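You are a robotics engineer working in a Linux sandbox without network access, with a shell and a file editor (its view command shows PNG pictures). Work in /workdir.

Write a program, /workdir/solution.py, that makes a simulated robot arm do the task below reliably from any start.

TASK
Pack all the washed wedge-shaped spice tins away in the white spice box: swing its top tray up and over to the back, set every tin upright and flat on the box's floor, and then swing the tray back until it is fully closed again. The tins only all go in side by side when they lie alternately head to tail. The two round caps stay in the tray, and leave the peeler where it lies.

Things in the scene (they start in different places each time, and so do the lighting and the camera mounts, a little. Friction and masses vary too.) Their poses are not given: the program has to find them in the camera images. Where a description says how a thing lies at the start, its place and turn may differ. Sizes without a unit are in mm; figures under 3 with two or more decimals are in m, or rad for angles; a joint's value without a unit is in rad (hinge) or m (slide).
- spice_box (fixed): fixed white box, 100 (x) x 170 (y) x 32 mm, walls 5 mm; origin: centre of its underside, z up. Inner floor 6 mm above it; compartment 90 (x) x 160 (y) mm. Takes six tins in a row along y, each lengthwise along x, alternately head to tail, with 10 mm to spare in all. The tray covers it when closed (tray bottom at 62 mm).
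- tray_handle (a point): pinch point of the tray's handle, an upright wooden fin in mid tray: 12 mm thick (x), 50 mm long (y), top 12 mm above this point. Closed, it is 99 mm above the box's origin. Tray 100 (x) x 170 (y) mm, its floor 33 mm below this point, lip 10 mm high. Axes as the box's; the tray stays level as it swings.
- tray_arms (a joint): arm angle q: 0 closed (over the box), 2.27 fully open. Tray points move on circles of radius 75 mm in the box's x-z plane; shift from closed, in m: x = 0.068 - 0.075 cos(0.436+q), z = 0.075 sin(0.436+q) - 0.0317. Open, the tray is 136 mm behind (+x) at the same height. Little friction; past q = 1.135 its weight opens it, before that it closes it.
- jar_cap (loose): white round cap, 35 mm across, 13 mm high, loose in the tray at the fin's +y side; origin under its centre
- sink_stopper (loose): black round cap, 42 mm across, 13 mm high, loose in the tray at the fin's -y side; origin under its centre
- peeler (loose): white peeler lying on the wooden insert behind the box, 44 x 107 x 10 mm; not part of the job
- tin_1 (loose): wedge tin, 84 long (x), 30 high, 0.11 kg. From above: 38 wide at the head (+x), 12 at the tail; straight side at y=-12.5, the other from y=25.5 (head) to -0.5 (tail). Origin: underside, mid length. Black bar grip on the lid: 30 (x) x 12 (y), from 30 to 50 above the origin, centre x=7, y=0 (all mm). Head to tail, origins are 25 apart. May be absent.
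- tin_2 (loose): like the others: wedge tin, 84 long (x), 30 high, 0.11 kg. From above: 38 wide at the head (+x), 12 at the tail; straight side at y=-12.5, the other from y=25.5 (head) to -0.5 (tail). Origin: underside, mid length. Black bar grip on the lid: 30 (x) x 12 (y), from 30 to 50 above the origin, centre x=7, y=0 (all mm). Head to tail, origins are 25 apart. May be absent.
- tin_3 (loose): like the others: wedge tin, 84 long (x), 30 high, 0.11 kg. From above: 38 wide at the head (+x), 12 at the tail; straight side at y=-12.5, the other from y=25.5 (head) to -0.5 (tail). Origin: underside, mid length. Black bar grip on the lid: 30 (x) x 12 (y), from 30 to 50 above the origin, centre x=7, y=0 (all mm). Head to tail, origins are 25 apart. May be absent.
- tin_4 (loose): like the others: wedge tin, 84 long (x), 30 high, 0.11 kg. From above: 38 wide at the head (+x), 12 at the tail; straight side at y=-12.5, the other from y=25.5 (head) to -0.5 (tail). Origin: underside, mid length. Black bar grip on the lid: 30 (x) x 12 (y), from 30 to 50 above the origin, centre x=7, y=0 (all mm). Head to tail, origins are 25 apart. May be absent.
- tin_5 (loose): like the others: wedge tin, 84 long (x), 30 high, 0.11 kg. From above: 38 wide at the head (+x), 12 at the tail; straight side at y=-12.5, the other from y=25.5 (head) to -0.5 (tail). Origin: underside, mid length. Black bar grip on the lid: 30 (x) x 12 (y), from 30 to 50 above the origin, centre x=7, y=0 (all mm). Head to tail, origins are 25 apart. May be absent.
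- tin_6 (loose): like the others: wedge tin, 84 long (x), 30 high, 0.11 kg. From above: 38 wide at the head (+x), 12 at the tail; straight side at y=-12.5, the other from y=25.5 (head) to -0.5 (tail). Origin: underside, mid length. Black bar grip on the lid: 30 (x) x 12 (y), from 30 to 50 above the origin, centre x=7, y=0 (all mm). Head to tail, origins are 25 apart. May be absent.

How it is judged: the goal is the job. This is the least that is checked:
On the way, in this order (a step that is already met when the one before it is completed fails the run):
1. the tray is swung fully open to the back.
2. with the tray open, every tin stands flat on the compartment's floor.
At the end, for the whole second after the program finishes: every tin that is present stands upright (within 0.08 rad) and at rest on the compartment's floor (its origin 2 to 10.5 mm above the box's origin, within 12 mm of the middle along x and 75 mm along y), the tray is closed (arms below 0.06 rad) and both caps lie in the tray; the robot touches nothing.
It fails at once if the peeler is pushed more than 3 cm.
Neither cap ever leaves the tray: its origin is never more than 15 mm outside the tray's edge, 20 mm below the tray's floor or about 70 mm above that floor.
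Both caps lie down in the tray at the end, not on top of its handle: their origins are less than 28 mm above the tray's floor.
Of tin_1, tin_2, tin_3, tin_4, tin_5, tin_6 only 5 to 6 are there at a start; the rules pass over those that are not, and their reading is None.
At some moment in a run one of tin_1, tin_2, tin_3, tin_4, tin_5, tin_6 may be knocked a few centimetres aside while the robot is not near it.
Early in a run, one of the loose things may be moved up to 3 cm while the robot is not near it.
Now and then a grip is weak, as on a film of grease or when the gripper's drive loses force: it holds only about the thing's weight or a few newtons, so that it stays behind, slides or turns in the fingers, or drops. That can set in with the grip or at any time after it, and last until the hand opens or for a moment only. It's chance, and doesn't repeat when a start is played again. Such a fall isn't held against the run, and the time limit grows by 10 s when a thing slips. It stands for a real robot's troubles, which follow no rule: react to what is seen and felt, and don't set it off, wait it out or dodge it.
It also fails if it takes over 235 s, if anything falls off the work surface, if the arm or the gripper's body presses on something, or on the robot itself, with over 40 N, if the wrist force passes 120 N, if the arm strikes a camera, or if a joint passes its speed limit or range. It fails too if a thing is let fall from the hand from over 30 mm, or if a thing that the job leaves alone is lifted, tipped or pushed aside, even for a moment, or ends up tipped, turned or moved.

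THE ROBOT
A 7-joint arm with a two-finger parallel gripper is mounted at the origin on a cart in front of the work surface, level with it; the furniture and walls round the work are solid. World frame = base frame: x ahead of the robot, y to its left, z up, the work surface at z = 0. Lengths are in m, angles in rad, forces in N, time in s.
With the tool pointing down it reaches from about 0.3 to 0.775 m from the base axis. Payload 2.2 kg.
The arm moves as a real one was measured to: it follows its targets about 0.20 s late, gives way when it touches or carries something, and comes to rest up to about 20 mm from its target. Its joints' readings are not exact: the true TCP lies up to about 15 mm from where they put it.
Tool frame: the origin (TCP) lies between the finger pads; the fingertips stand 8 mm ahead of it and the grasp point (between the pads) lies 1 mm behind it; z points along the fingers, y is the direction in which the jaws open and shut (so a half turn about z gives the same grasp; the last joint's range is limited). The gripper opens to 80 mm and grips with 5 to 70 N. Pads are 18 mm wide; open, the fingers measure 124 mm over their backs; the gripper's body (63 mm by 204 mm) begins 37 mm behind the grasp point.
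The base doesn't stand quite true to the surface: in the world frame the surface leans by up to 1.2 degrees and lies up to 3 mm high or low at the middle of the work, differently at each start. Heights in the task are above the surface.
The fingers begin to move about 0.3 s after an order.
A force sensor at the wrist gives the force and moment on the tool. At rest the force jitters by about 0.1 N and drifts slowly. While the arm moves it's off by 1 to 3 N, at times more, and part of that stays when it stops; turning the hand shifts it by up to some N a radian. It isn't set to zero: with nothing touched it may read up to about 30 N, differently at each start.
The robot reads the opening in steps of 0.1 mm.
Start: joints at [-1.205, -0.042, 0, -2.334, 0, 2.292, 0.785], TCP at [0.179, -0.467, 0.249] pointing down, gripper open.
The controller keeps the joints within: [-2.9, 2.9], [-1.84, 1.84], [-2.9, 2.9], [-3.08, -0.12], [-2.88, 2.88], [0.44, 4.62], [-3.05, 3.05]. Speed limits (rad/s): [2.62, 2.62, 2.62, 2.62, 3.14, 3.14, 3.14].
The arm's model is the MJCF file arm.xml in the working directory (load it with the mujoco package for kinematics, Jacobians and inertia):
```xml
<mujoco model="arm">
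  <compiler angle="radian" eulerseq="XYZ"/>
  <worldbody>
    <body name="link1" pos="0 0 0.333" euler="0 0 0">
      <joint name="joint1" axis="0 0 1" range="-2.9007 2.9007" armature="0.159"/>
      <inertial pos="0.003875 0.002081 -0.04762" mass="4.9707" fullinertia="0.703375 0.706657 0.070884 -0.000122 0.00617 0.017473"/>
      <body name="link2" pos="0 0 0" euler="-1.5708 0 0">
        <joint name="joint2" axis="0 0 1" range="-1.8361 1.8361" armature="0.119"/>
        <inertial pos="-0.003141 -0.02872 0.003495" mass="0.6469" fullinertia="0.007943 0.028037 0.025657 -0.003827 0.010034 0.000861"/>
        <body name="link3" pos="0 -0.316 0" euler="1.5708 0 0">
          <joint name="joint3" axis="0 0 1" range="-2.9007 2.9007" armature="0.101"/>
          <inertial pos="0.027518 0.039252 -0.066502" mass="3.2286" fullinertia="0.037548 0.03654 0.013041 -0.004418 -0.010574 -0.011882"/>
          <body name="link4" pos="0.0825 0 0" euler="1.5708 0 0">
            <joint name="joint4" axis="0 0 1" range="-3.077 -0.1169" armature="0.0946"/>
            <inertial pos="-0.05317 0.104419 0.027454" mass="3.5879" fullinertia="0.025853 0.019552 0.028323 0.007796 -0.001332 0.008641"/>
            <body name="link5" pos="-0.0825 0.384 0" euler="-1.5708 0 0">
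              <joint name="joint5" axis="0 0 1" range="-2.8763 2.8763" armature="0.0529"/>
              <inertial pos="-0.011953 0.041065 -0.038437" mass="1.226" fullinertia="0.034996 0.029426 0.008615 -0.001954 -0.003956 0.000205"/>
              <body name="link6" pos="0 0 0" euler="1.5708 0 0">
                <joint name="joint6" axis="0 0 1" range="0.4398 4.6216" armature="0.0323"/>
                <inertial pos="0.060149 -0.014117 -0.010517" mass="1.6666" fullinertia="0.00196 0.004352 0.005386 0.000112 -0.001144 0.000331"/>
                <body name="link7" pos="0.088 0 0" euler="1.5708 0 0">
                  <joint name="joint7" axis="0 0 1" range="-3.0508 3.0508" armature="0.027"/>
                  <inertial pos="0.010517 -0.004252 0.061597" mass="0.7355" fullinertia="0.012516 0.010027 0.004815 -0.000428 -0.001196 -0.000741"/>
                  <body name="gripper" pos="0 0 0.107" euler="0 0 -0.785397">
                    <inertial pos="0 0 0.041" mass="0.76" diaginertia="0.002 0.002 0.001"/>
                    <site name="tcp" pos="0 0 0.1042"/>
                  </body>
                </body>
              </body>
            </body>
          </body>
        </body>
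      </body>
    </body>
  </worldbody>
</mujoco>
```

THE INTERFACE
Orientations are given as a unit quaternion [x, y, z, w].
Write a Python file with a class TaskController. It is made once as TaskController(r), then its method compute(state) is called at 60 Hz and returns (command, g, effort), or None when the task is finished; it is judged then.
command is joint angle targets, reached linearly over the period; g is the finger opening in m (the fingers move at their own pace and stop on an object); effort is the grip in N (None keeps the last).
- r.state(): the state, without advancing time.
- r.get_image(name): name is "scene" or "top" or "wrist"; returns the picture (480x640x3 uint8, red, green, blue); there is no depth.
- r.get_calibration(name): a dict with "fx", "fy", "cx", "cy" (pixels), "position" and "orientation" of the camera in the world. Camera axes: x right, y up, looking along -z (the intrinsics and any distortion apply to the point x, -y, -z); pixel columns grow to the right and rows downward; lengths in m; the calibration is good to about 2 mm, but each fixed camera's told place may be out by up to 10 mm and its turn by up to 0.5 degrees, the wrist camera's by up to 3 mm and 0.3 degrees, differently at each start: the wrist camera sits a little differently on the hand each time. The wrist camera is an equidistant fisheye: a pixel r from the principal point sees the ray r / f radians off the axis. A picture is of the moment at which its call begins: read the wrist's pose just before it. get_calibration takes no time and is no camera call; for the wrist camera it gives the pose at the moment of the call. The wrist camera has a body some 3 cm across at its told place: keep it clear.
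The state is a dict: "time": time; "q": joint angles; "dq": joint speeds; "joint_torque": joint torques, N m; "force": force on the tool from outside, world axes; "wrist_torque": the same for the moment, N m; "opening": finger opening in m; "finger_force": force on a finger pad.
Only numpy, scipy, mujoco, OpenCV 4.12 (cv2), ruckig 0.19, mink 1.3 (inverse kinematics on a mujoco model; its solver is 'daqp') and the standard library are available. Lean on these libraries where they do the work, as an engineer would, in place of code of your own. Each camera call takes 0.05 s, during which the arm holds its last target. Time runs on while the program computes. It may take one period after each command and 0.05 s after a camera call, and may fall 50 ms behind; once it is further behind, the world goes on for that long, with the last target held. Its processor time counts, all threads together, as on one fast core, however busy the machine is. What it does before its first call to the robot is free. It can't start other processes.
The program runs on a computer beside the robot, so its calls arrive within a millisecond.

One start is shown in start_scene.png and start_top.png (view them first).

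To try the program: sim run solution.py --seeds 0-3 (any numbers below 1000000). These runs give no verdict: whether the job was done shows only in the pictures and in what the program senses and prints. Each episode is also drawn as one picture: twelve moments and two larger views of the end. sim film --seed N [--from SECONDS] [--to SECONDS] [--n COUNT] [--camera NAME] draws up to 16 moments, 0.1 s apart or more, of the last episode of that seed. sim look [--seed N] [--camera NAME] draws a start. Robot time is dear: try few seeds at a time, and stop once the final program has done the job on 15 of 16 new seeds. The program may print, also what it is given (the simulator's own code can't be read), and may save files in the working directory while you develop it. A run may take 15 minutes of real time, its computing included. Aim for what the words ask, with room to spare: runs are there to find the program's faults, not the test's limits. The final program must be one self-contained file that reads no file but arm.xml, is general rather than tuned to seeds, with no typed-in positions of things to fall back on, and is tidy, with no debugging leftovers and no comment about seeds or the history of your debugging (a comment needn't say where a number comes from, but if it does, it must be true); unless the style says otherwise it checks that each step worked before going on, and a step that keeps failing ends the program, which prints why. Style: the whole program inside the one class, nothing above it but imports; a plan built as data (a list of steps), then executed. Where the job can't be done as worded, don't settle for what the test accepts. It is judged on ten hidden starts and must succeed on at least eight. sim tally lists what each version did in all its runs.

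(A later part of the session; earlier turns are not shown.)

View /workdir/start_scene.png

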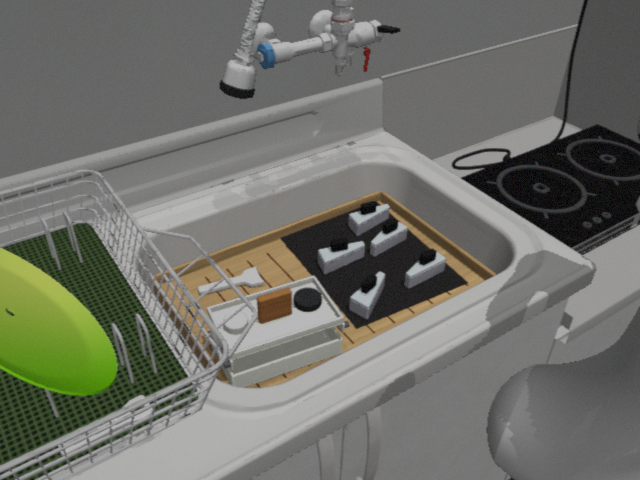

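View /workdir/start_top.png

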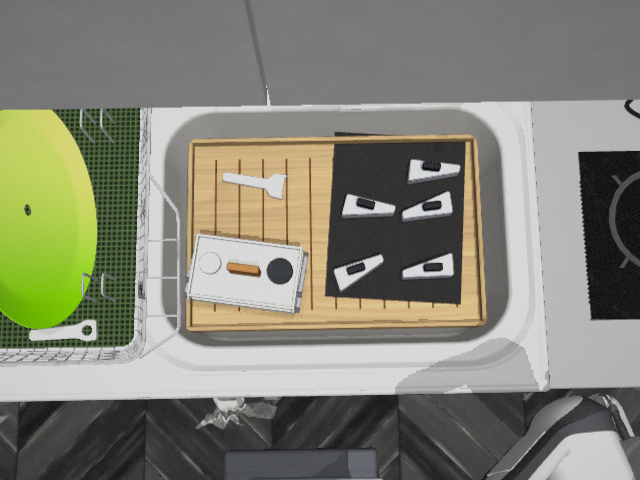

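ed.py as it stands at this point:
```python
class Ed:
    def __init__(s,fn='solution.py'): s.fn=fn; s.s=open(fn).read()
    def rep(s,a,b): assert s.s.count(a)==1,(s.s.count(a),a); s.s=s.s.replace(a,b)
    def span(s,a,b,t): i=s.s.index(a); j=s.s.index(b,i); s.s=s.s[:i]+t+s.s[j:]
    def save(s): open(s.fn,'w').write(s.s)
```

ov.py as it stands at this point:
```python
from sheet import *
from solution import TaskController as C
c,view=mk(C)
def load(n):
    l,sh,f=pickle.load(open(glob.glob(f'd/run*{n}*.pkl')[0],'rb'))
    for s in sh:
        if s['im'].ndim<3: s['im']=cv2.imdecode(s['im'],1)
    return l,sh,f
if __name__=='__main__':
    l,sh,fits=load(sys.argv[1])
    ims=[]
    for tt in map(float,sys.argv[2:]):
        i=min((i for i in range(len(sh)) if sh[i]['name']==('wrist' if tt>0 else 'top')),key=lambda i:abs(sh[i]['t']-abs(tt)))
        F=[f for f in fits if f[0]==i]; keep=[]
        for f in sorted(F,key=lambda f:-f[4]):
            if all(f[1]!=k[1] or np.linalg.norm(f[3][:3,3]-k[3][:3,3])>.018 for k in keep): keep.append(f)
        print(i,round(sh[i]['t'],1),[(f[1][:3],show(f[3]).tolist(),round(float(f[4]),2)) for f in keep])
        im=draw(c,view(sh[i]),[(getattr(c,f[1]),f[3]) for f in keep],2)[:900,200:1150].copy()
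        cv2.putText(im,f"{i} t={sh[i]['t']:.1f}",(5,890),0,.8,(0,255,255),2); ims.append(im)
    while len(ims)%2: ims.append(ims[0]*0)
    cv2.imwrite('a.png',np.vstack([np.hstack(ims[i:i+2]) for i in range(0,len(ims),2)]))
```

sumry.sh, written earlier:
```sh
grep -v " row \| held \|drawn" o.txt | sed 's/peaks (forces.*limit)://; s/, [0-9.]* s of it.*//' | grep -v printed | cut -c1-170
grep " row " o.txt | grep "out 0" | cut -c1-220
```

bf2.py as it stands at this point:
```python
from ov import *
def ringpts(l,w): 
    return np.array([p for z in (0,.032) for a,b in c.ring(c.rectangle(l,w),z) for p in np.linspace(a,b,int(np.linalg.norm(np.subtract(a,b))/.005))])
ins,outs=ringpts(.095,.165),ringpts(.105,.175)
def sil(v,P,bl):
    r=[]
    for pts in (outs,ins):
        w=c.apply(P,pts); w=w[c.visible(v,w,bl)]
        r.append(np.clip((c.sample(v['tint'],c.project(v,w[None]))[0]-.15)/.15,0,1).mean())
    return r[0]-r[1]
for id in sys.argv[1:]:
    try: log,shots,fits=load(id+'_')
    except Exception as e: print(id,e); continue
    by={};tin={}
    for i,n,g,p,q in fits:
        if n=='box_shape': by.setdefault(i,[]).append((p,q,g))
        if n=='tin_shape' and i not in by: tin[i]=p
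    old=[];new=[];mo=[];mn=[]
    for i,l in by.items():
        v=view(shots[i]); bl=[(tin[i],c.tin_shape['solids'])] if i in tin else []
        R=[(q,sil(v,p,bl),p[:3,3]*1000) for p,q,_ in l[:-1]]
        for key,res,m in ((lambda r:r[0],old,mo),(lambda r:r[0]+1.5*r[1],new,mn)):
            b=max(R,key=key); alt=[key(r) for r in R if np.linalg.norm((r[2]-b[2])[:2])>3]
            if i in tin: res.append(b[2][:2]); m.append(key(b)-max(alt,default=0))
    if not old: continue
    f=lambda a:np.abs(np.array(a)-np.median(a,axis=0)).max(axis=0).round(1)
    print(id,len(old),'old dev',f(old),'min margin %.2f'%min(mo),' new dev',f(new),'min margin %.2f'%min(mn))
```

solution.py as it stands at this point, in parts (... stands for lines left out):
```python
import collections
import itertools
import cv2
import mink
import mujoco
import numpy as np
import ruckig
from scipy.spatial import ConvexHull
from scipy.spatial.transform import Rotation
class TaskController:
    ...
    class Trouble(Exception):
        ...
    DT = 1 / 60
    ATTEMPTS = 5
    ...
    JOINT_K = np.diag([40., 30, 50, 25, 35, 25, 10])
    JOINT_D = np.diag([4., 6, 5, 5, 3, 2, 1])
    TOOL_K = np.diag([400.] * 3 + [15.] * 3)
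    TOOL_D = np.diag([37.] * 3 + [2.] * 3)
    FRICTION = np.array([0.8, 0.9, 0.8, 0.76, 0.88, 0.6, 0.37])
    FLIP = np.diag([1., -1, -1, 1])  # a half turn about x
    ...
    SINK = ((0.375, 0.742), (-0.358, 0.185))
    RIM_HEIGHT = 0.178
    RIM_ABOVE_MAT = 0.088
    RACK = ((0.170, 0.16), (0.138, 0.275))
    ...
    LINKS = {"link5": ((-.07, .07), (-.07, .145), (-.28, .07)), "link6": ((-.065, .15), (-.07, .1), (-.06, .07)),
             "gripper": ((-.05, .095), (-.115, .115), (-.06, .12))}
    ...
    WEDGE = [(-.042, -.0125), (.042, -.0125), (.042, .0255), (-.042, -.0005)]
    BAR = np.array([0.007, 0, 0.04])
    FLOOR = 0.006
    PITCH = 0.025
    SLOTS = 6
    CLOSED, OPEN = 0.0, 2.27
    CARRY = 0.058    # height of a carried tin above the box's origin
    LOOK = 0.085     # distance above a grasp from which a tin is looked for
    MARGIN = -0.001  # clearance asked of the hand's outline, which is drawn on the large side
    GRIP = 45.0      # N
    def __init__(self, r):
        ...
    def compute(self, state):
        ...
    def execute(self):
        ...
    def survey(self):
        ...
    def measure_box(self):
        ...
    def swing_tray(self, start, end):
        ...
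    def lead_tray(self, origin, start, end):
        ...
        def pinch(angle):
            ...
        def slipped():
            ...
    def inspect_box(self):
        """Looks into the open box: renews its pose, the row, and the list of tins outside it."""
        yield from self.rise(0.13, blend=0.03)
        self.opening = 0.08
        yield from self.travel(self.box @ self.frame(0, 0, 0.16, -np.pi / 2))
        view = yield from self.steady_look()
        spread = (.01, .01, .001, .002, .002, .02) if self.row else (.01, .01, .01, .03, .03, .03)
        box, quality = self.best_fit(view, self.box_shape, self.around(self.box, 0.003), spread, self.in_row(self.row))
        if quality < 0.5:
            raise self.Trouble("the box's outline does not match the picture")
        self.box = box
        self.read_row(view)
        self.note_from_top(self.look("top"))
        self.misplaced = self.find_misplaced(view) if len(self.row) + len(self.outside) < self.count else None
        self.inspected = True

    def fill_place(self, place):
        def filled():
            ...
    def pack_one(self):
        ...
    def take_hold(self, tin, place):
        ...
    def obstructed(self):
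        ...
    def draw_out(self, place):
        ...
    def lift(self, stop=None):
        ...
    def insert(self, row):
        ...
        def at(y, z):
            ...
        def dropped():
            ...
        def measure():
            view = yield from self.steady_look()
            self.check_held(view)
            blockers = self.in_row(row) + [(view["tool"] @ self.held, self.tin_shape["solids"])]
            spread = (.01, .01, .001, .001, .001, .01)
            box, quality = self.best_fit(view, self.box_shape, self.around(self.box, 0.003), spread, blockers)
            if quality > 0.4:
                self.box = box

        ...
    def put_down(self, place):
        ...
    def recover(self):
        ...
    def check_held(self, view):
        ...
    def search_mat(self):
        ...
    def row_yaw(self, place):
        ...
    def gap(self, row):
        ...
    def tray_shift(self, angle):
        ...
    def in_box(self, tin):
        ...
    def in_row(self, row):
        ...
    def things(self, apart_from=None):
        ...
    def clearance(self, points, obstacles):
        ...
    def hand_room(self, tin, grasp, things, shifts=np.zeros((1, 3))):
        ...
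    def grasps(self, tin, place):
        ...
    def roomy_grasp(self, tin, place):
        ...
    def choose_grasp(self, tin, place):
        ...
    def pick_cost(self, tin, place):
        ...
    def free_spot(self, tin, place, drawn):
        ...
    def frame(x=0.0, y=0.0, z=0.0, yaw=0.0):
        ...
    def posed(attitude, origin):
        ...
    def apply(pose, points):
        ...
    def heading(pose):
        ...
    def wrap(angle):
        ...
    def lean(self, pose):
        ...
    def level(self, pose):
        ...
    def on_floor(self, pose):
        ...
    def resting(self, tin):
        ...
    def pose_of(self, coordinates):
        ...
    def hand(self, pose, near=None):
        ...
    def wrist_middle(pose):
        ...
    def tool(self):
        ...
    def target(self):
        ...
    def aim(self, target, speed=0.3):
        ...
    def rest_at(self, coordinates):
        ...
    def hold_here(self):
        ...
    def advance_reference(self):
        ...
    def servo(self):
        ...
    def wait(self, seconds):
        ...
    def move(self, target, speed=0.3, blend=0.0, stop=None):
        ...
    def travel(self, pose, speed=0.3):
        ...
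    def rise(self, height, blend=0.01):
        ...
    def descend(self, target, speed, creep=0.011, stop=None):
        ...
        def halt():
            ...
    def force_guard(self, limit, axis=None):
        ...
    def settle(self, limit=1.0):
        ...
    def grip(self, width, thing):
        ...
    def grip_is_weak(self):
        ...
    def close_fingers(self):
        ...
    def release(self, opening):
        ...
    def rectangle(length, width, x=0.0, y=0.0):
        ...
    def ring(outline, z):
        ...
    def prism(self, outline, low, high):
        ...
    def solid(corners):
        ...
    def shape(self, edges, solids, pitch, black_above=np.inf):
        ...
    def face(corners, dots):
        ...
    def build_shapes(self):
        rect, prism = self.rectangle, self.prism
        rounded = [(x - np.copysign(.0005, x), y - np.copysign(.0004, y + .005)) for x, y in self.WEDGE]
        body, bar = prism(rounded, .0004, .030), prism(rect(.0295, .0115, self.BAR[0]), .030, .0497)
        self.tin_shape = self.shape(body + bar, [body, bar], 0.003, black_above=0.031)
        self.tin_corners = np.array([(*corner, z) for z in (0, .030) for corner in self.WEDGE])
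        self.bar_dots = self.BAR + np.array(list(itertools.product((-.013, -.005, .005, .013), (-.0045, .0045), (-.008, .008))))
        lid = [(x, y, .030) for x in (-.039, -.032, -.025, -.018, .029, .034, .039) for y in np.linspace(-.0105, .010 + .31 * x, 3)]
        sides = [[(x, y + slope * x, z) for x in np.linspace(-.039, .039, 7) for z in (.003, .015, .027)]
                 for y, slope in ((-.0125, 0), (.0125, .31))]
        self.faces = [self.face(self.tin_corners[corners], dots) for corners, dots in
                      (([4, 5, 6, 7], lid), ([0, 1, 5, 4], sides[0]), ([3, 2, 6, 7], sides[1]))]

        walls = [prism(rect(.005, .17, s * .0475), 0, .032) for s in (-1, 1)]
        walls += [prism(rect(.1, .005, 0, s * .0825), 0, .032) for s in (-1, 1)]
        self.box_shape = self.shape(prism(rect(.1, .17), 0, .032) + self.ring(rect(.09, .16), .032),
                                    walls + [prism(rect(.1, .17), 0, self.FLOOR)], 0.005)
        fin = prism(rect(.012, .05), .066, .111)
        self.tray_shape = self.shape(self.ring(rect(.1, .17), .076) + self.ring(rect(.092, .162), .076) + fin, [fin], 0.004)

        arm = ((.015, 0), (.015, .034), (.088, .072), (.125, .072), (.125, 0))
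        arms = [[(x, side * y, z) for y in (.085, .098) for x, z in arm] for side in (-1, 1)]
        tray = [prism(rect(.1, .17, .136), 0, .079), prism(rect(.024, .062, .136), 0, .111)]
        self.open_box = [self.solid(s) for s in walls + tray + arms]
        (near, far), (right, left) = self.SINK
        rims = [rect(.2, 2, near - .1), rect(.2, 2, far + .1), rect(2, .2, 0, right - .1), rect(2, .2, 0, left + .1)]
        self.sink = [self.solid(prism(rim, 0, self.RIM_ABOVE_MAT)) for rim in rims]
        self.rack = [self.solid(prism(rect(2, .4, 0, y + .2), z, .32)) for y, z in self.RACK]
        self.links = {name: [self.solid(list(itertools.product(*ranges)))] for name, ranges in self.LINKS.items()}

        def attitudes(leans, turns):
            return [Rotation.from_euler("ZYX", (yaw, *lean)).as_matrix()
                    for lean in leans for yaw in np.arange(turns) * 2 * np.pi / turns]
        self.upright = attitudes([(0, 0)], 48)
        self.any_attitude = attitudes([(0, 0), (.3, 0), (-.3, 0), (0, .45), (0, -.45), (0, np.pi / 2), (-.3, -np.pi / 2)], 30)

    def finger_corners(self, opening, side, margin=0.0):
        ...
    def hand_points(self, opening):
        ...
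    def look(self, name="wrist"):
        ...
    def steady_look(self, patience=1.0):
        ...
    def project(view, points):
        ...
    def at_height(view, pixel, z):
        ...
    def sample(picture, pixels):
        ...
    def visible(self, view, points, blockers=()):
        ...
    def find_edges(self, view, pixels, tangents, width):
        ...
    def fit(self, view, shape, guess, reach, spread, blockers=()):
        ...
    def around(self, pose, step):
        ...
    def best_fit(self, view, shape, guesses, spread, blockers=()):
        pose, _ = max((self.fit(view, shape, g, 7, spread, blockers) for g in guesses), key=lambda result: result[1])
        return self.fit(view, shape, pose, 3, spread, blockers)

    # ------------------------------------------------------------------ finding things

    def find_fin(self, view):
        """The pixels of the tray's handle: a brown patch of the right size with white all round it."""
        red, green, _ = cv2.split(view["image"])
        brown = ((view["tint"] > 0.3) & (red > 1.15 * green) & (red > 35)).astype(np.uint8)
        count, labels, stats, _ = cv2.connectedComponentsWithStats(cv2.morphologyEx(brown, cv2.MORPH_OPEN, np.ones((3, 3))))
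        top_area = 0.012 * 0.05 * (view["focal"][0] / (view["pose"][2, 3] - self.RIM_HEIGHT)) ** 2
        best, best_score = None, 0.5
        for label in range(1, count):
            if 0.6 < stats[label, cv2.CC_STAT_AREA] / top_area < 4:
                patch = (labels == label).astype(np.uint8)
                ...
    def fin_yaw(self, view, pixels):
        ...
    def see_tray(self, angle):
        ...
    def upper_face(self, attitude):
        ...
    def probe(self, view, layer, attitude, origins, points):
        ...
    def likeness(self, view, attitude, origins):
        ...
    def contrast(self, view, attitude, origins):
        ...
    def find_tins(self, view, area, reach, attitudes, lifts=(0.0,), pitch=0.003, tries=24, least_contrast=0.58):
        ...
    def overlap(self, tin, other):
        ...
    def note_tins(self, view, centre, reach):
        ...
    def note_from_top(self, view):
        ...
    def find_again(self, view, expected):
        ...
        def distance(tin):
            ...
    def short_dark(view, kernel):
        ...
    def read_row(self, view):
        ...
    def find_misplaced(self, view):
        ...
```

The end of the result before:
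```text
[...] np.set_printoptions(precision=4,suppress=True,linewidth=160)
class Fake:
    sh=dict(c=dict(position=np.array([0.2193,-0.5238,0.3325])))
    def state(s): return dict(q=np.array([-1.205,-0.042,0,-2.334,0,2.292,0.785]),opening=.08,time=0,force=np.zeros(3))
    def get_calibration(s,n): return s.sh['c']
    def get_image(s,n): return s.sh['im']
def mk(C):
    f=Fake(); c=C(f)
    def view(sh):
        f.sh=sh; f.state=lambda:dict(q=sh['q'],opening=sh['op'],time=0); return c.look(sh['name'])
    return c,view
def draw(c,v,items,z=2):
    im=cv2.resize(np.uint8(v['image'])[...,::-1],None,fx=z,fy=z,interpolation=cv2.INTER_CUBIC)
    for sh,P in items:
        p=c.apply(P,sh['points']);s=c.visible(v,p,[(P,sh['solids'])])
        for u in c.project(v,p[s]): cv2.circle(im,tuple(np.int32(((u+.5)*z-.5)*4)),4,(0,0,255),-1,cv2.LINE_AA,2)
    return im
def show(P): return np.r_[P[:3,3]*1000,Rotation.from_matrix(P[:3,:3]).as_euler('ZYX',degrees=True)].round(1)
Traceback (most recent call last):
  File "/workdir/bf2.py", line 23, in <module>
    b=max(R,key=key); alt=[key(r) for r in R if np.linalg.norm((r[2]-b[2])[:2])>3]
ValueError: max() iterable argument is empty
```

```bash
cd /workdir; sed -i 's/for p,q,_ in l\[:-1\]\]/for p,q,_ in (l[:-1] or l)]/' bf2.py; python bf2.py $(seq -f %03g 12 37)
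```

```text
013 6 old dev [1.  0.8] min margin 0.79  new dev [1.  0.8] min margin 1.42
014 10 old dev [0.3 3.7] min margin 0.72  new dev [0.3 3.7] min margin 1.07
015 10 old dev [1.1 0.8] min margin 0.66  new dev [1.1 0.8] min margin 1.30
016 12 old dev [0.8 2.5] min margin 0.40  new dev [0.8 2.5] min margin 1.14
017 18 old dev [1.  3.5] min margin 0.68  new dev [1.  3.5] min margin 1.04
018 2 old dev [0.  0.3] min margin 0.73  new dev [0.  0.3] min margin 1.57
019 8 old dev [0.2 0.8] min margin 0.58  new dev [0.2 0.8] min margin 1.22
023 10 old dev [0.9 0.8] min margin 0.64  new dev [0.9 0.8] min margin 1.27
024 12 old dev [0.7 1. ] min margin 0.78  new dev [0.7 1. ] min margin 1.42
025 12 old dev [1.8 4.3] min margin 0.69  new dev [1.8 4.3] min margin 1.07
027 4 old dev [0.8 0.4] min margin 0.74  new dev [0.8 0.4] min margin 1.41
028 10 old dev [0.9 3.5] min margin 0.41  new dev [0.9 3.5] min margin 0.90
029 12 old dev [1.2 0.6] min margin 0.73  new dev [1.2 0.6] min margin 1.29
031 4 old dev [3.  0.9] min margin 0.02  new dev [0.9 0.5] min margin 0.26
032 12 old dev [0.8 1. ] min margin 0.15  new dev [0.8 1. ] min margin 0.14
033 10 old dev [1.2 0.6] min margin 0.01  new dev [1.2 0.6] min margin 0.31
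034 10 old dev [1.1 0.6] min margin 0.02  new dev [1.1 0.6] min margin 0.29
035 12 old dev [1.5 0.6] min margin 0.01  new dev [1.5 0.6] min margin 0.29
036 12 old dev [1.1 1.2] min margin 0.07  new dev [1.2 1.2] min margin 0.12
037 14 old dev [5.3 5. ] min margin 0.01  new dev [1.4 0.8] min margin 0.18
```

```bash
cd /workdir; cat > e.py <<'EOF'
from ed import Ed
e=Ed()
e.rep("""        box, quality = self.best_fit(view, self.box_shape, self.around(self.box, 0.003), spread, self.in_row(self.row))
""","""        box, quality = self.fit_box(view, spread, self.in_row(self.row))
""")
e.rep("""            spread = (.01, .01, .001, .001, .001, .01)
            box, quality = self.best_fit(view, self.box_shape, self.around(self.box, 0.003), spread, blockers)
""","""            box, quality = self.fit_box(view, (.01, .01, .001, .001, .001, .01), blockers)
""")
e.rep("""        return self.fit(view, shape, pose, 3, spread, blockers)

""","""        return self.fit(view, shape, pose, 3, spread, blockers)

    def fit_box(self, view, spread, blockers):
        \"\"\"Fits the open box. Edges alone also match one wall's thickness off; its white against the wood does not.\"\"\"
        def tint(box, points):
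            points = self.apply(box, points)
            seen = self.visible(view, points, blockers)
            return np.minimum(self.sample(view["tint"], self.project(view, points[None]))[0], 0.4) @ seen / max(seen.sum(), 1)

        fits = [self.fit(view, self.box_shape, guess, 7, spread, blockers) for guess in self.around(self.box, 0.004)]
        box, _ = max(fits, key=lambda f: f[1] + 5 * (tint(f[0], self.beside_walls) - tint(f[0], self.on_walls)))
        return self.fit(view, self.box_shape, box, 3, spread, blockers)

""")
e.rep("""        fin = prism(rect(.012, .05), .066, .111)
""","""        self.on_walls, self.beside_walls = (self.shape(prism(rect(.1 + d, .17 + d), 0, .032), [], 0.005)["points"]
                                            for d in (-.005, .005))
        fin = prism(rect(.012, .05), .066, .111)
""")
e.rep("""        self.bar_dots = self.BAR + np.array(list(itertools.product((-.013, -.005, .005, .013), (-.0045, .0045), (-.008, .008))))
""","""        self.bar_dots = self.BAR + list(itertools.product((-.013, -.005, .005, .013), (-.0045, .0045), (-.008, .008)))
""")
e.save()
EOF
python e.py; awk 'length>128{print FNR": "$0}' solution.py; cat > bf3.py <<'EOF'
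from ov import *
import time
rng=np.random.default_rng(0)
for id in sys.argv[1:]:
    try: log,shots,fits=load(id+'_')
    except Exception as e: print(id,e); continue
    by={};tin={}
    for i,n,g,p,q in fits:
        if n=='box_shape': by.setdefault(i,[]).append((p,q,g))
        if n=='tin_shape' and i not in by: tin[i]=p
    out={}
    for kind in (0,1):
      ids=[i for i in by if (i in tin)==kind]
      if not ids: continue
      med=np.median([by[i][-1][0][:3,3] for i in ids],axis=0); res=[];T=[];Q=[]
      for i in ids:
        v=view(shots[i]); bl=[(tin[i],c.tin_shape['solids'])] if i in tin else []
        for k in range(3):
            c.box=by[i][-1][0].copy(); c.box[:2,3]=med[:2]+rng.uniform(-.005,.005,2)
            t=time.time(); p,q=c.fit_box(v,(.01,.01,.001,.001,.001,.01),bl); T.append(time.time()-t); res.append(p[:2,3]*1000); Q.append(q)
      d=np.abs(np.array(res)-np.median(res,axis=0))
      out[kind]='%s n=%d dev %s bad %d qmin %.2f t %.2f'%(['insp','hover'][kind],len(res),d.max(axis=0).round(1),(d.max(axis=1)>2.5).sum(),min(Q),max(T))
    print(id,*out.values(),sep=' | ')
EOF
python bf3.py $(seq -f %03g 13 37)
```

```text
837:         lid = [(x, y, .030) for x in (-.039, -.032, -.025, -.018, .029, .034, .039) for y in np.linspace(-.0105, .010 + .31 * x, 3)]
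979:             jac = np.stack([((self.project(view, points + 1e-4 * m) - pixels) * normals).sum(axis=1) / 1e-4 for m in motions], 1)
1063:         inside, outside = (self.probe(view, "image", attitude, origins, self.upper_face(attitude)[k]) for k in ("inside", "outside"))
1175:             blockers = [(self.box, self.box_shape["solids"])] + [(s, self.tin_shape["solids"]) for s in starts if s is not start]
013 | insp n=27 dev [0.1 0.2] bad 0 qmin 0.98 t 0.14 | hover n=18 dev [0.9 0.8] bad 0 qmin 0.82 t 0.13
014 | insp n=18 dev [0.1 0.1] bad 0 qmin 0.99 t 0.15 | hover n=30 dev [0.2 1.2] bad 0 qmin 0.87 t 0.15
015 | insp n=18 dev [0.2 0.1] bad 0 qmin 0.89 t 0.15 | hover n=30 dev [1.2 0.8] bad 0 qmin 0.72 t 0.12
016 | insp n=24 dev [0.1 0.9] bad 0 qmin 0.84 t 0.14 | hover n=36 dev [0.9 0.9] bad 0 qmin 0.74 t 0.13
017 | insp n=30 dev [0.2 0.2] bad 0 qmin 0.85 t 0.15 | hover n=54 dev [1.3 1.8] bad 0 qmin 0.78 t 0.13
018 | insp n=30 dev [0.1 0.2] bad 0 qmin 0.94 t 0.14 | hover n=6 dev [0.1 0.2] bad 0 qmin 0.90 t 0.12
019 | insp n=27 dev [0.1 0.2] bad 0 qmin 0.86 t 0.14 | hover n=24 dev [0.1 0.8] bad 0 qmin 0.74 t 0.13
020
021
022
023 | insp n=21 dev [0.1 0.2] bad 0 qmin 0.87 t 0.14 | hover n=30 dev [0.9 4.6] bad 4 qmin 0.64 t 0.12
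024 | insp n=24 dev [0.2 0.3] bad 0 qmin 0.87 t 0.14 | hover n=36 dev [0.6 1. ] bad 0 qmin 0.80 t 0.12
025 | insp n=27 dev [0.2 0.2] bad 0 qmin 0.88 t 0.14 | hover n=36 dev [1.2 0.9] bad 0 qmin 0.78 t 0.13
026
027 | insp n=27 dev [0.1 0.1] bad 0 qmin 0.87 t 0.13 | hover n=12 dev [0.8 0.5] bad 0 qmin 0.71 t 0.13
028 | insp n=21 dev [0.2 0.1] bad 0 qmin 0.83 t 0.15 | hover n=30 dev [1.  4.9] bad 5 qmin 0.51 t 0.13
029 | insp n=21 dev [0.1 0.5] bad 0 qmin 0.86 t 0.15 | hover n=36 dev [1.3 0.6] bad 0 qmin 0.78 t 0.12
030
031 | insp n=9 dev [0.1 0. ] bad 0 qmin 0.89 t 0.14 | hover n=12 dev [3.2 0.9] bad 1 qmin 0.72 t 0.13
032 | insp n=21 dev [0.2 0.4] bad 0 qmin 0.90 t 0.14 | hover n=36 dev [0.8 0.9] bad 0 qmin 0.71 t 0.12
033 | insp n=18 dev [0.2 0.1] bad 0 qmin 0.93 t 0.14 | hover n=30 dev [1.2 0.6] bad 0 qmin 0.80 t 0.12
034 | insp n=21 dev [0.1 0.3] bad 0 qmin 0.88 t 0.13 | hover n=30 dev [1.1 0.6] bad 0 qmin 0.78 t 0.12
035 | insp n=21 dev [0.1 0.4] bad 0 qmin 0.87 t 0.13 | hover n=36 dev [1.6 0.6] bad 0 qmin 0.75 t 0.12
036 | insp n=21 dev [0.  0.1] bad 0 qmin 0.87 t 0.13 | hover n=36 dev [1.3 1.1] bad 0 qmin 0.74 t 0.12
037 | insp n=24 dev [0.2 0.1] bad 0 qmin 0.80 t 0.14 | hover n=42 dev [1.4 0.7] bad 0 qmin 0.67 t 0.13
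```

```bash
cd /workdir; cat > bf4.py <<'EOF'
from ov import *
rng=np.random.default_rng(0)
for id in sys.argv[1:]:
    log,shots,fits=load(id+'_')
    by={};tin={}
    for i,n,g,p,q in fits:
        if n=='box_shape': by.setdefault(i,[]).append((p,q,g))
        if n=='tin_shape' and i not in by: tin[i]=p
    ids=[i for i in by if i in tin]
    med=np.median([by[i][-1][0][:3,3] for i in ids],axis=0); print(id,med)
    for i in ids:
        v=view(shots[i]); bl=[(tin[i],c.tin_shape['solids'])]; R=[]
        for k in range(5):
            c.box=by[i][-1][0].copy(); c.box[:2,3]=med[:2]+rng.uniform(-.005,.005,2)
            p,q=c.fit_box(v,(.01,.01,.001,.001,.001,.01),bl); R.append((*((p[:2,3]-med[:2])*1000).round(1).tolist(),round(float(q),2)))
        print(' %.1f'%shots[i]['t'],R)
EOF
python bf4.py 023 028 031
```

```text
023 [0.4801 0.0402 0.0903]
 24.3 [(0.8, -0.2, 0.93), (0.8, -0.2, 0.93), (0.8, -0.2, 0.93), (0.8, -0.2, 0.93), (0.8, -0.2, 0.93)]
 25.1 [(0.8, 0.5, 0.97), (0.8, 0.5, 0.97), (0.8, 0.5, 0.98), (0.8, 0.5, 0.97), (0.8, 0.5, 0.97)]
 38.4 [(-0.7, -5.4, 0.62), (-0.2, -0.7, 0.67), (-0.7, -5.4, 0.63), (-0.2, -0.7, 0.67), (-0.1, -0.7, 0.68)]
 39.2 [(-0.1, 0.1, 0.73), (-0.1, 0.2, 0.72), (-0.1, 0.1, 0.72), (-0.1, 0.1, 0.73), (-0.1, 0.2, 0.72)]
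 54.7 [(-0.1, -0.2, 0.68), (-0.1, -0.2, 0.71), (-0.1, -0.2, 0.69), (-0.1, -0.2, 0.69), (-0.1, -0.2, 0.7)]
 55.4 [(-0.6, -4.1, 0.68), (-0.6, -4.1, 0.68), (-0.6, -4.1, 0.67), (-0.0, 0.7, 0.71), (-0.6, -4.1, 0.68)]
 81.9 [(-0.0, -0.5, 0.73), (-0.0, -0.5, 0.72), (-0.0, -0.5, 0.72), (-0.0, -0.5, 0.72), (-0.0, -0.5, 0.72)]
 82.7 [(-0.2, 0.4, 0.7), (-0.3, 0.4, 0.7), (-0.8, -4.5, 0.64), (-0.3, 0.4, 0.7), (-0.9, -4.5, 0.65)]
 99.1 [(-0.7, -4.8, 0.68), (-0.0, -0.0, 0.7), (-0.0, -0.0, 0.69), (-0.0, -0.1, 0.69), (-0.0, -0.0, 0.7)]
 99.9 [(-0.0, 0.7, 0.82), (0.0, 0.7, 0.82), (-0.0, 0.7, 0.82), (0.0, 0.7, 0.82), (0.0, 0.7, 0.82)]
028 [ 0.48   -0.1874  0.0909]
 25.2 [(-0.8, 2.6, 0.68), (-0.8, 2.6, 0.7), (-0.8, 2.6, 0.7), (-0.8, 2.6, 0.68), (-0.8, 2.6, 0.69)]
 25.9 [(-0.7, 0.2, 0.6), (-0.7, 0.2, 0.6), (-0.6, 3.5, 0.78), (-0.7, 0.2, 0.61), (-0.7, 0.2, 0.6)]
 49.3 [(0.5, 3.4, 0.77), (0.5, 3.4, 0.77), (0.5, 3.4, 0.77), (0.5, 3.4, 0.77), (0.5, 3.4, 0.77)]
 50.1 [(0.5, 3.9, 0.73), (0.5, 3.9, 0.73), (0.5, 3.9, 0.73), (0.5, 3.9, 0.73), (0.5, 3.9, 0.73)]
 75.2 [(-0.1, 2.9, 0.7), (-0.1, 2.8, 0.7), (-0.1, 2.9, 0.73), (-0.1, 2.9, 0.72), (-0.1, 2.9, 0.73)]
 76.0 [(0.3, 3.6, 0.74), (0.3, 3.6, 0.75), (0.3, 3.6, 0.75), (0.4, -1.2, 0.56), (0.4, -1.2, 0.56)]
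 99.5 [(0.1, 3.3, 0.79), (0.1, 3.3, 0.78), (0.1, 3.3, 0.79), (0.1, 3.3, 0.78), (0.1, 3.3, 0.78)]
 100.3 [(0.3, 4.0, 0.73), (0.4, -0.6, 0.58), (0.3, 4.0, 0.74), (0.3, 4.0, 0.74), (0.3, 4.0, 0.74)]
 129.2 [(-0.3, 2.5, 0.75), (-0.3, 2.6, 0.75), (-0.3, 2.5, 0.75), (-0.3, 2.6, 0.77), (-0.3, 2.5, 0.75)]
 129.9 [(0.2, 3.1, 0.72), (0.2, -1.8, 0.51), (0.2, 3.1, 0.72), (0.2, 3.1, 0.72), (0.2, 3.1, 0.73)]
031 [ 0.4891 -0.2205  0.0911]
 24.4 [(-1.5, -0.3, 0.81), (-1.5, -0.3, 0.81), (-1.5, -0.3, 0.81), (3.0, -0.9, 0.88), (-1.5, -0.3, 0.8)]
 25.2 [(-1.2, 0.0, 0.78), (-1.2, 0.0, 0.78), (-1.2, 0.0, 0.78), (-1.2, 0.0, 0.78), (-1.2, 0.0, 0.78)]
 38.9 [(-0.2, -0.0, 0.72), (-0.2, -0.0, 0.72), (-0.2, -0.0, 0.73), (-0.2, -0.0, 0.72), (-0.2, -0.0, 0.72)]
 39.7 [(0.3, 0.5, 0.73), (0.3, 0.5, 0.73), (0.3, 0.5, 0.73), (0.3, 0.5, 0.72), (0.3, 0.5, 0.74)]
```

```bash
cd /workdir; cat > e.py <<'EOF'
from ed import Ed
e=Ed()
e.span("""        fits = [self.fit(view, self.box_shape, guess, 7""","""        return self.fit(view, self.box_shape, box, 3""","""        box = self.box
        for step in (0.003, 0.005):
            guesses = self.around(self.frame(*(box - self.box)[:2, 3]) @ self.box, step)
            box, _ = max((self.fit(view, self.box_shape, guess, 7, spread, blockers) for guess in guesses),
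                         key=lambda fit: fit[1] + 5 * (tint(fit[0], self.beside_walls) - tint(fit[0], self.on_walls)))
""")
e.rep("""        lid = [(x, y, .030) for x in (-.039, -.032, -.025, -.018, .029, .034, .039) for y in np.linspace(-.0105, .010 + .31 * x, 3)]
""","""        lid = [(x, y, .030) for x in (-.039, -.032, -.025, -.018, .029, .034, .039)
               for y in np.linspace(-.0105, .010 + .31 * x, 3)]
""")
e.rep("""            jac = np.stack([((self.project(view, points + 1e-4 * m) - pixels) * normals).sum(axis=1) / 1e-4 for m in motions], 1)
""","""            jac = ((self.project(view, np.array([points + 1e-4 * m for m in motions])) - pixels) * normals).sum(axis=2).T / 1e-4
""")
e.rep("""        inside, outside = (self.probe(view, "image", attitude, origins, self.upper_face(attitude)[k]) for k in ("inside", "outside"))
""","""        face = self.upper_face(attitude)
        inside, outside = (self.probe(view, "image", attitude, origins, face[side]) for side in ("inside", "outside"))
""")
e.rep("""            blockers = [(self.box, self.box_shape["solids"])] + [(s, self.tin_shape["solids"]) for s in starts if s is not start]
""","""            blockers = [(self.box, self.box_shape["solids"])]
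            blockers += [(other, self.tin_shape["solids"]) for other in starts if other is not start]
""")
e.save()
EOF
python e.py; awk 'length>128{print FNR": "$0}' solution.py; python bf3.py 013 014 015 016 017 019 023 024 025 027 028 029 031 032 033 034 035 036 037
```

```text
013 | insp n=27 dev [0.1 0.2] bad 0 qmin 0.98 t 0.24 | hover n=18 dev [0.9 0.8] bad 0 qmin 0.82 t 0.20
014 | insp n=18 dev [0.1 0.1] bad 0 qmin 0.99 t 0.22 | hover n=30 dev [0.2 1.2] bad 0 qmin 0.87 t 0.21
015 | insp n=18 dev [0.2 0.1] bad 0 qmin 0.89 t 0.24 | hover n=30 dev [1.1 0.8] bad 0 qmin 0.72 t 0.21
016 | insp n=24 dev [0.1 0.6] bad 0 qmin 0.84 t 0.25 | hover n=36 dev [0.8 0.9] bad 0 qmin 0.74 t 0.18
017 | insp n=30 dev [0.2 0.5] bad 0 qmin 0.85 t 0.21 | hover n=54 dev [8.9 1.6] bad 1 qmin 0.59 t 0.20
019 | insp n=27 dev [0.1 0.1] bad 0 qmin 0.86 t 0.22 | hover n=24 dev [0.5 5.8] bad 1 qmin 0.66 t 0.19
023 | insp n=21 dev [0.1 0.2] bad 0 qmin 0.88 t 0.22 | hover n=30 dev [0.9 5.2] bad 11 qmin 0.60 t 0.22
024 | insp n=24 dev [0.2 0.3] bad 0 qmin 0.87 t 0.22 | hover n=36 dev [0.6 1. ] bad 0 qmin 0.82 t 0.20
025 | insp n=27 dev [0.2 0.2] bad 0 qmin 0.89 t 0.25 | hover n=36 dev [1.2 0.9] bad 0 qmin 0.78 t 0.21
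027 | insp n=27 dev [0.1 0.1] bad 0 qmin 0.87 t 0.23 | hover n=12 dev [0.8 0.4] bad 0 qmin 0.71 t 0.19
028 | insp n=21 dev [0.1 0.1] bad 0 qmin 0.83 t 0.22 | hover n=30 dev [1.  1.8] bad 0 qmin 0.61 t 0.20
029 | insp n=21 dev [0.1 0.4] bad 0 qmin 0.86 t 0.23 | hover n=36 dev [1.3 0.6] bad 0 qmin 0.76 t 0.20
031 | insp n=9 dev [0.1 0.1] bad 0 qmin 0.89 t 0.22 | hover n=12 dev [1.  0.5] bad 0 qmin 0.72 t 0.20
032 | insp n=21 dev [0.2 0.4] bad 0 qmin 0.89 t 0.25 | hover n=36 dev [0.8 0.9] bad 0 qmin 0.71 t 0.22
033 | insp n=18 dev [0.2 0.1] bad 0 qmin 0.93 t 0.26 | hover n=30 dev [1.2 0.6] bad 0 qmin 0.81 t 0.23
034 | insp n=21 dev [0.1 0.4] bad 0 qmin 0.88 t 0.26 | hover n=30 dev [1.1 0.6] bad 0 qmin 0.79 t 0.23
035 | insp n=21 dev [0.1 0.3] bad 0 qmin 0.88 t 0.22 | hover n=36 dev [1.6 0.6] bad 0 qmin 0.75 t 0.18
036 | insp n=21 dev [0.  0.1] bad 0 qmin 0.87 t 0.23 | hover n=36 dev [9.2 1.3] bad 2 qmin 0.57 t 0.22
037 | insp n=24 dev [0.2 0.1] bad 0 qmin 0.80 t 0.26 | hover n=42 dev [1.4 0.7] bad 0 qmin 0.67 t 0.23
```

```bash
cd /workdir; cat > bf5.py <<'EOF'
from ov import *
import itertools
DB=[]
for id in "013 014 015 016 017 019 023 024 025 027 028 029 031 032 033 034 035 036 037".split():
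    log,shots,fits=load(id+'_')
    by={};tin={}
    for i,n,g,p,q in fits:
        if n=='box_shape': by.setdefault(i,[]).append((p,q,g))
        if n=='tin_shape' and i not in by: tin[i]=p
    ids=[i for i in by if i in tin]
    rows=[]
    for i in ids:
        v=view(shots[i]); bl=[(tin[i],c.tin_shape['solids'])]; R=[]
        for dx,dy in itertools.product(np.linspace(-.009,.009,7),repeat=2):
            p,q=c.fit(v,c.box_shape,by[i][-1][0]@c.frame(dx,dy),7,(.01,.01,.001,.001,.001,.01),bl)
            t=[]
            for pts in (c.beside_walls,c.on_walls):
                w=c.apply(p,pts); s=c.visible(v,w,bl); t.append(np.minimum(c.sample(v['tint'],c.project(v,w[None]))[0],.4)@s/s.sum())
            R.append([*(p[:2,3]*1000),q,*t])
        rows.append((shots[i]['t'],np.array(R)))
    DB.append((id,rows))
pickle.dump(DB,open('alias.pkl','wb'))
for id,rows in DB:
    med=np.median([R[np.argmax(R[:,2]+3*(R[:,3]-R[:,4])),:2] for t,R in rows],axis=0)
    for t,R in rows:
        s=R[:,2]+5*(R[:,3]-R[:,4]); good=np.abs(R[:,:2]-med).max(axis=1)<2.3
        if good.any() and s[good].max()-s[~good].max()<.06:
            print(id,'%.1f'%t,'good',(R[good][s[good].argmax()]-[*med,0,0,0]).round(3),'bad',(R[~good][s[~good].argmax()]-[*med,0,0,0]).round(3))
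EOF
python bf5.py; python ov.py 023 55.4 38.4
```

View /workdir/a.png

```text
019 34.1 good [ 0.121 -0.81   0.694  0.198  0.056] bad [-0.551 -5.738  0.647  0.289  0.139]
019 58.2 good [-0.124 -0.1    0.723  0.185  0.055] bad [-0.654 -5.103  0.59   0.27   0.121]
023 38.4 good [-0.046 -0.501  0.667  0.183  0.04 ] bad [-0.675 -5.265  0.604  0.267  0.107]
023 39.2 good [-0.005  0.321  0.72   0.183  0.041] bad [-0.769 -4.495  0.644  0.268  0.116]
023 54.7 good [-0.086  0.015  0.68   0.173  0.043] bad [-0.74  -4.805  0.553  0.257  0.109]
023 55.4 good [0.005 0.911 0.714 0.184 0.042] bad [-0.601 -3.904  0.676  0.269  0.117]
023 82.7 good [-0.148  0.528  0.68   0.182  0.04 ] bad [-0.779 -4.285  0.663  0.267  0.115]
023 99.1 good [-0.004  0.156  0.687  0.175  0.041] bad [-0.597 -4.568  0.68   0.258  0.112]
28 55.4 [('tin', [474.5, -2.8, 132.3, 172.7, -0.4, 1.7], 0.8), ('box', [480.1, 40.8, 90.2, -7.3, 0.5, -1.7], 0.68)]
19 38.4 [('tin', [475.5, -5.0, 150.6, -7.4, 0.5, -1.5], 0.88), ('box', [480.1, 39.4, 90.4, -7.3, 0.5, -1.7], 0.64)]
```

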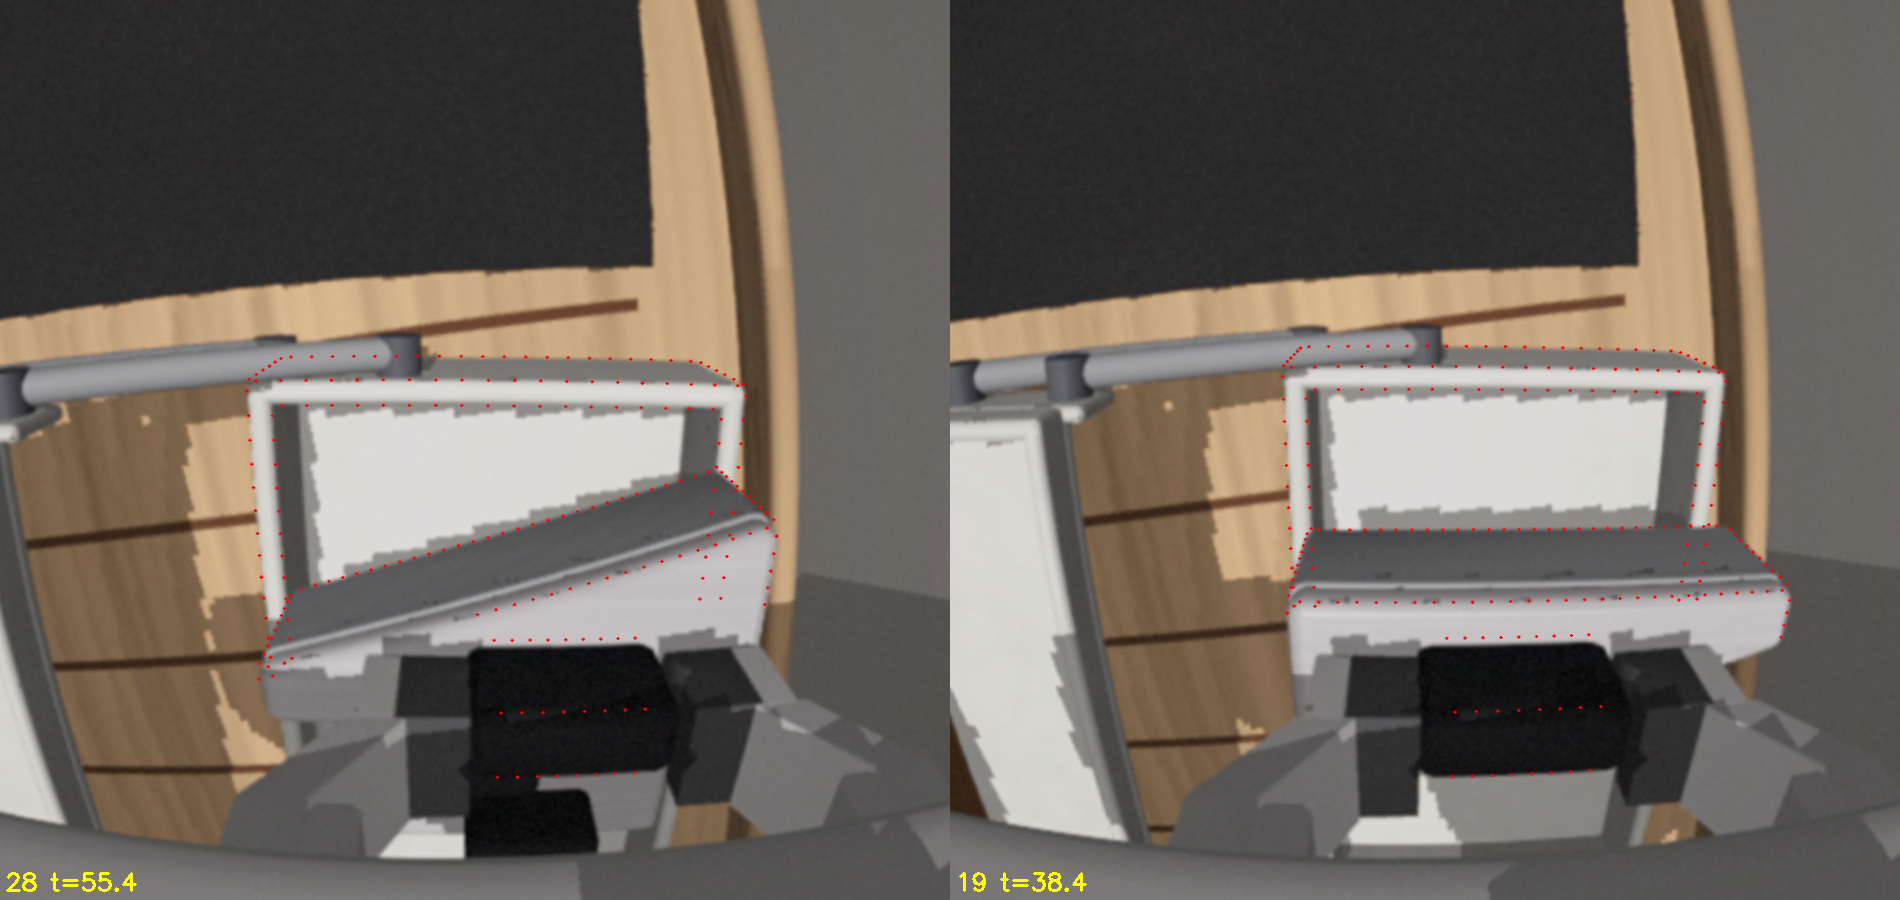

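```bash
cd /workdir; cat > bf6.py <<'EOF'
import pickle,numpy as np
DB=pickle.load(open('alias.pkl','rb'))
for a in (2,3,4,5):
  for b in (4,6,8,10,12):
    M=[]
    for id,rows in DB:
        med=np.median([R[np.argmax(R[:,2]+3*R[:,3]-6*R[:,4]),:2] for t,R in rows],axis=0)
        for t,R in rows:
            s=R[:,2]+a*R[:,3]-b*R[:,4]; good=np.abs(R[:,:2]-med).max(axis=1)<2.3
            if good.any(): M.append(s[good].max()-s[~good].max())
    print(a,b,np.sort(M)[:6].round(2),len(M))
EOF
python bf6.py
```

```text
2 4 [0.04 0.07 0.08 0.08 0.09 0.09] 198
2 6 [0.03 0.07 0.08 0.08 0.08 0.08] 198
2 8 [0.03 0.07 0.07 0.08 0.08 0.08] 198
2 10 [0.03 0.06 0.06 0.07 0.07 0.07] 198
2 12 [0.03 0.03 0.06 0.06 0.07 0.07] 198
3 4 [0.04 0.06 0.08 0.08 0.1  0.11] 198
3 6 [0.09 0.12 0.12 0.13 0.13 0.13] 198
3 8 [0.09 0.12 0.12 0.13 0.13 0.13] 198
3 10 [0.09 0.11 0.12 0.12 0.12 0.12] 198
3 12 [0.08 0.09 0.11 0.12 0.12 0.12] 198
4 4 [-0.04 -0.03 -0.01 -0.    0.02  0.04] 198
4 6 [0.1  0.12 0.13 0.13 0.14 0.15] 198
4 8 [0.13 0.15 0.17 0.17 0.17 0.18] 198
4 10 [0.12 0.15 0.16 0.17 0.17 0.17] 198
4 12 [0.12 0.13 0.15 0.16 0.16 0.17] 198
5 4 [-0.13 -0.11 -0.09 -0.09 -0.07 -0.07] 198
5 6 [0.01 0.04 0.04 0.06 0.09 0.1 ] 198
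5 8 [0.13 0.16 0.18 0.19 0.21 0.21] 198
5 10 [0.13 0.21 0.21 0.22 0.22 0.22] 198
5 12 [0.13 0.18 0.21 0.21 0.21 0.21] 198
```

```bash
cd /workdir; cat > e.py <<'EOF'
from ed import Ed
e=Ed()
e.rep("5 * (tint(fit[0], self.beside_walls) - tint(fit[0], self.on_walls)))","5 * tint(fit[0], self.beside_walls) - 10 * tint(fit[0], self.on_walls))")
e.save()
EOF
python e.py; python bf3.py 013 014 015 016 017 019 023 024 025 027 028 029 031 032 033 034 035 036 037 | cut -d'|' -f1,3
cat > trayslip.py <<'EOF'

Base3=TaskController
class TaskController(Base3):
    # test harness: lets the handle go once in each swing
    def __init__(s,r):
        s.at2=None; s.done2=set(); super().__init__(r)
    def grip(s,width,thing):
        yield from super().grip(width,thing)
        key=len(s.row)>0
        if thing=='handle' and key not in s.done2:
            s.done2.add(key); s.at2=s.state['time']+(0.7 if key else 1.0)
    def compute(s,st):
        out=super().compute(st)
        if out is not None and s.at2 is not None and s.at2<st['time']<s.at2+.5:
            if st['time']-s.at2<1/60: print('  LET GO %.1f'%st['time'])
            return out[0],0.016,out[2]
        return out
EOF
cat solution.py wrap.py trayslip.py > wt.py; sim run wt.py --seeds 56 > o.txt; bash sumry.sh; tail -2 o.txt
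```

```text
013 | hover n=18 dev [0.9 0.8] bad 0 qmin 0.82 t 0.22
014 | hover n=30 dev [0.2 1.2] bad 0 qmin 0.87 t 0.20
015 | hover n=30 dev [1.1 0.8] bad 0 qmin 0.72 t 0.19
016 | hover n=36 dev [0.8 0.9] bad 0 qmin 0.74 t 0.20
017 | hover n=54 dev [1.3 1.6] bad 0 qmin 0.78 t 0.23
019 | hover n=24 dev [0.2 0.8] bad 0 qmin 0.74 t 0.21
023 | hover n=30 dev [0.9 0.7] bad 0 qmin 0.68 t 0.21
024 | hover n=36 dev [0.6 1. ] bad 0 qmin 0.82 t 0.20
025 | hover n=36 dev [1.2 0.9] bad 0 qmin 0.78 t 0.19
027 | hover n=12 dev [0.8 0.4] bad 0 qmin 0.71 t 0.18
028 | hover n=30 dev [1.  1.8] bad 0 qmin 0.61 t 0.18
029 | hover n=36 dev [1.3 0.6] bad 0 qmin 0.76 t 0.19
031 | hover n=12 dev [1.  0.5] bad 0 qmin 0.72 t 0.18
032 | hover n=36 dev [0.8 0.9] bad 0 qmin 0.71 t 0.18
033 | hover n=30 dev [1.2 0.6] bad 0 qmin 0.81 t 0.18
034 | hover n=30 dev [1.1 0.6] bad 0 qmin 0.79 t 0.19
035 | hover n=36 dev [1.6 0.6] bad 0 qmin 0.75 t 0.20
036 | hover n=36 dev [9.2 1.3] bad 2 qmin 0.57 t 0.20
037 | hover n=42 dev [1.4 0.7] bad 0 qmin 0.67 t 0.19
seed 56: ran (122.17 s
   {'wrist_N': 6.63, 'joint_speed': 0.6}
    Done: 6 tins packed and the tray closed
    saved d/run038_12364.pkl
1 run
    111.4 row [[-3.4, 66.8, 6.1, 0.7], [-1.8, 43.0, 5.7, 1.0], [-2.5, 18.1, 6.1, -0.3], [-0.5, -6.7, 5.9, 1.0], [0.2, -33.2, 5.8, -0.5], [0.4, -63.3, 5.8, -0.6]] out 0 mis None box [495.0, 24.8, 86.2, 4.9, 0.1, -1.8]
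seed 56 drawn, picture: /workdir/pics/film_42_56.png
1 run
```

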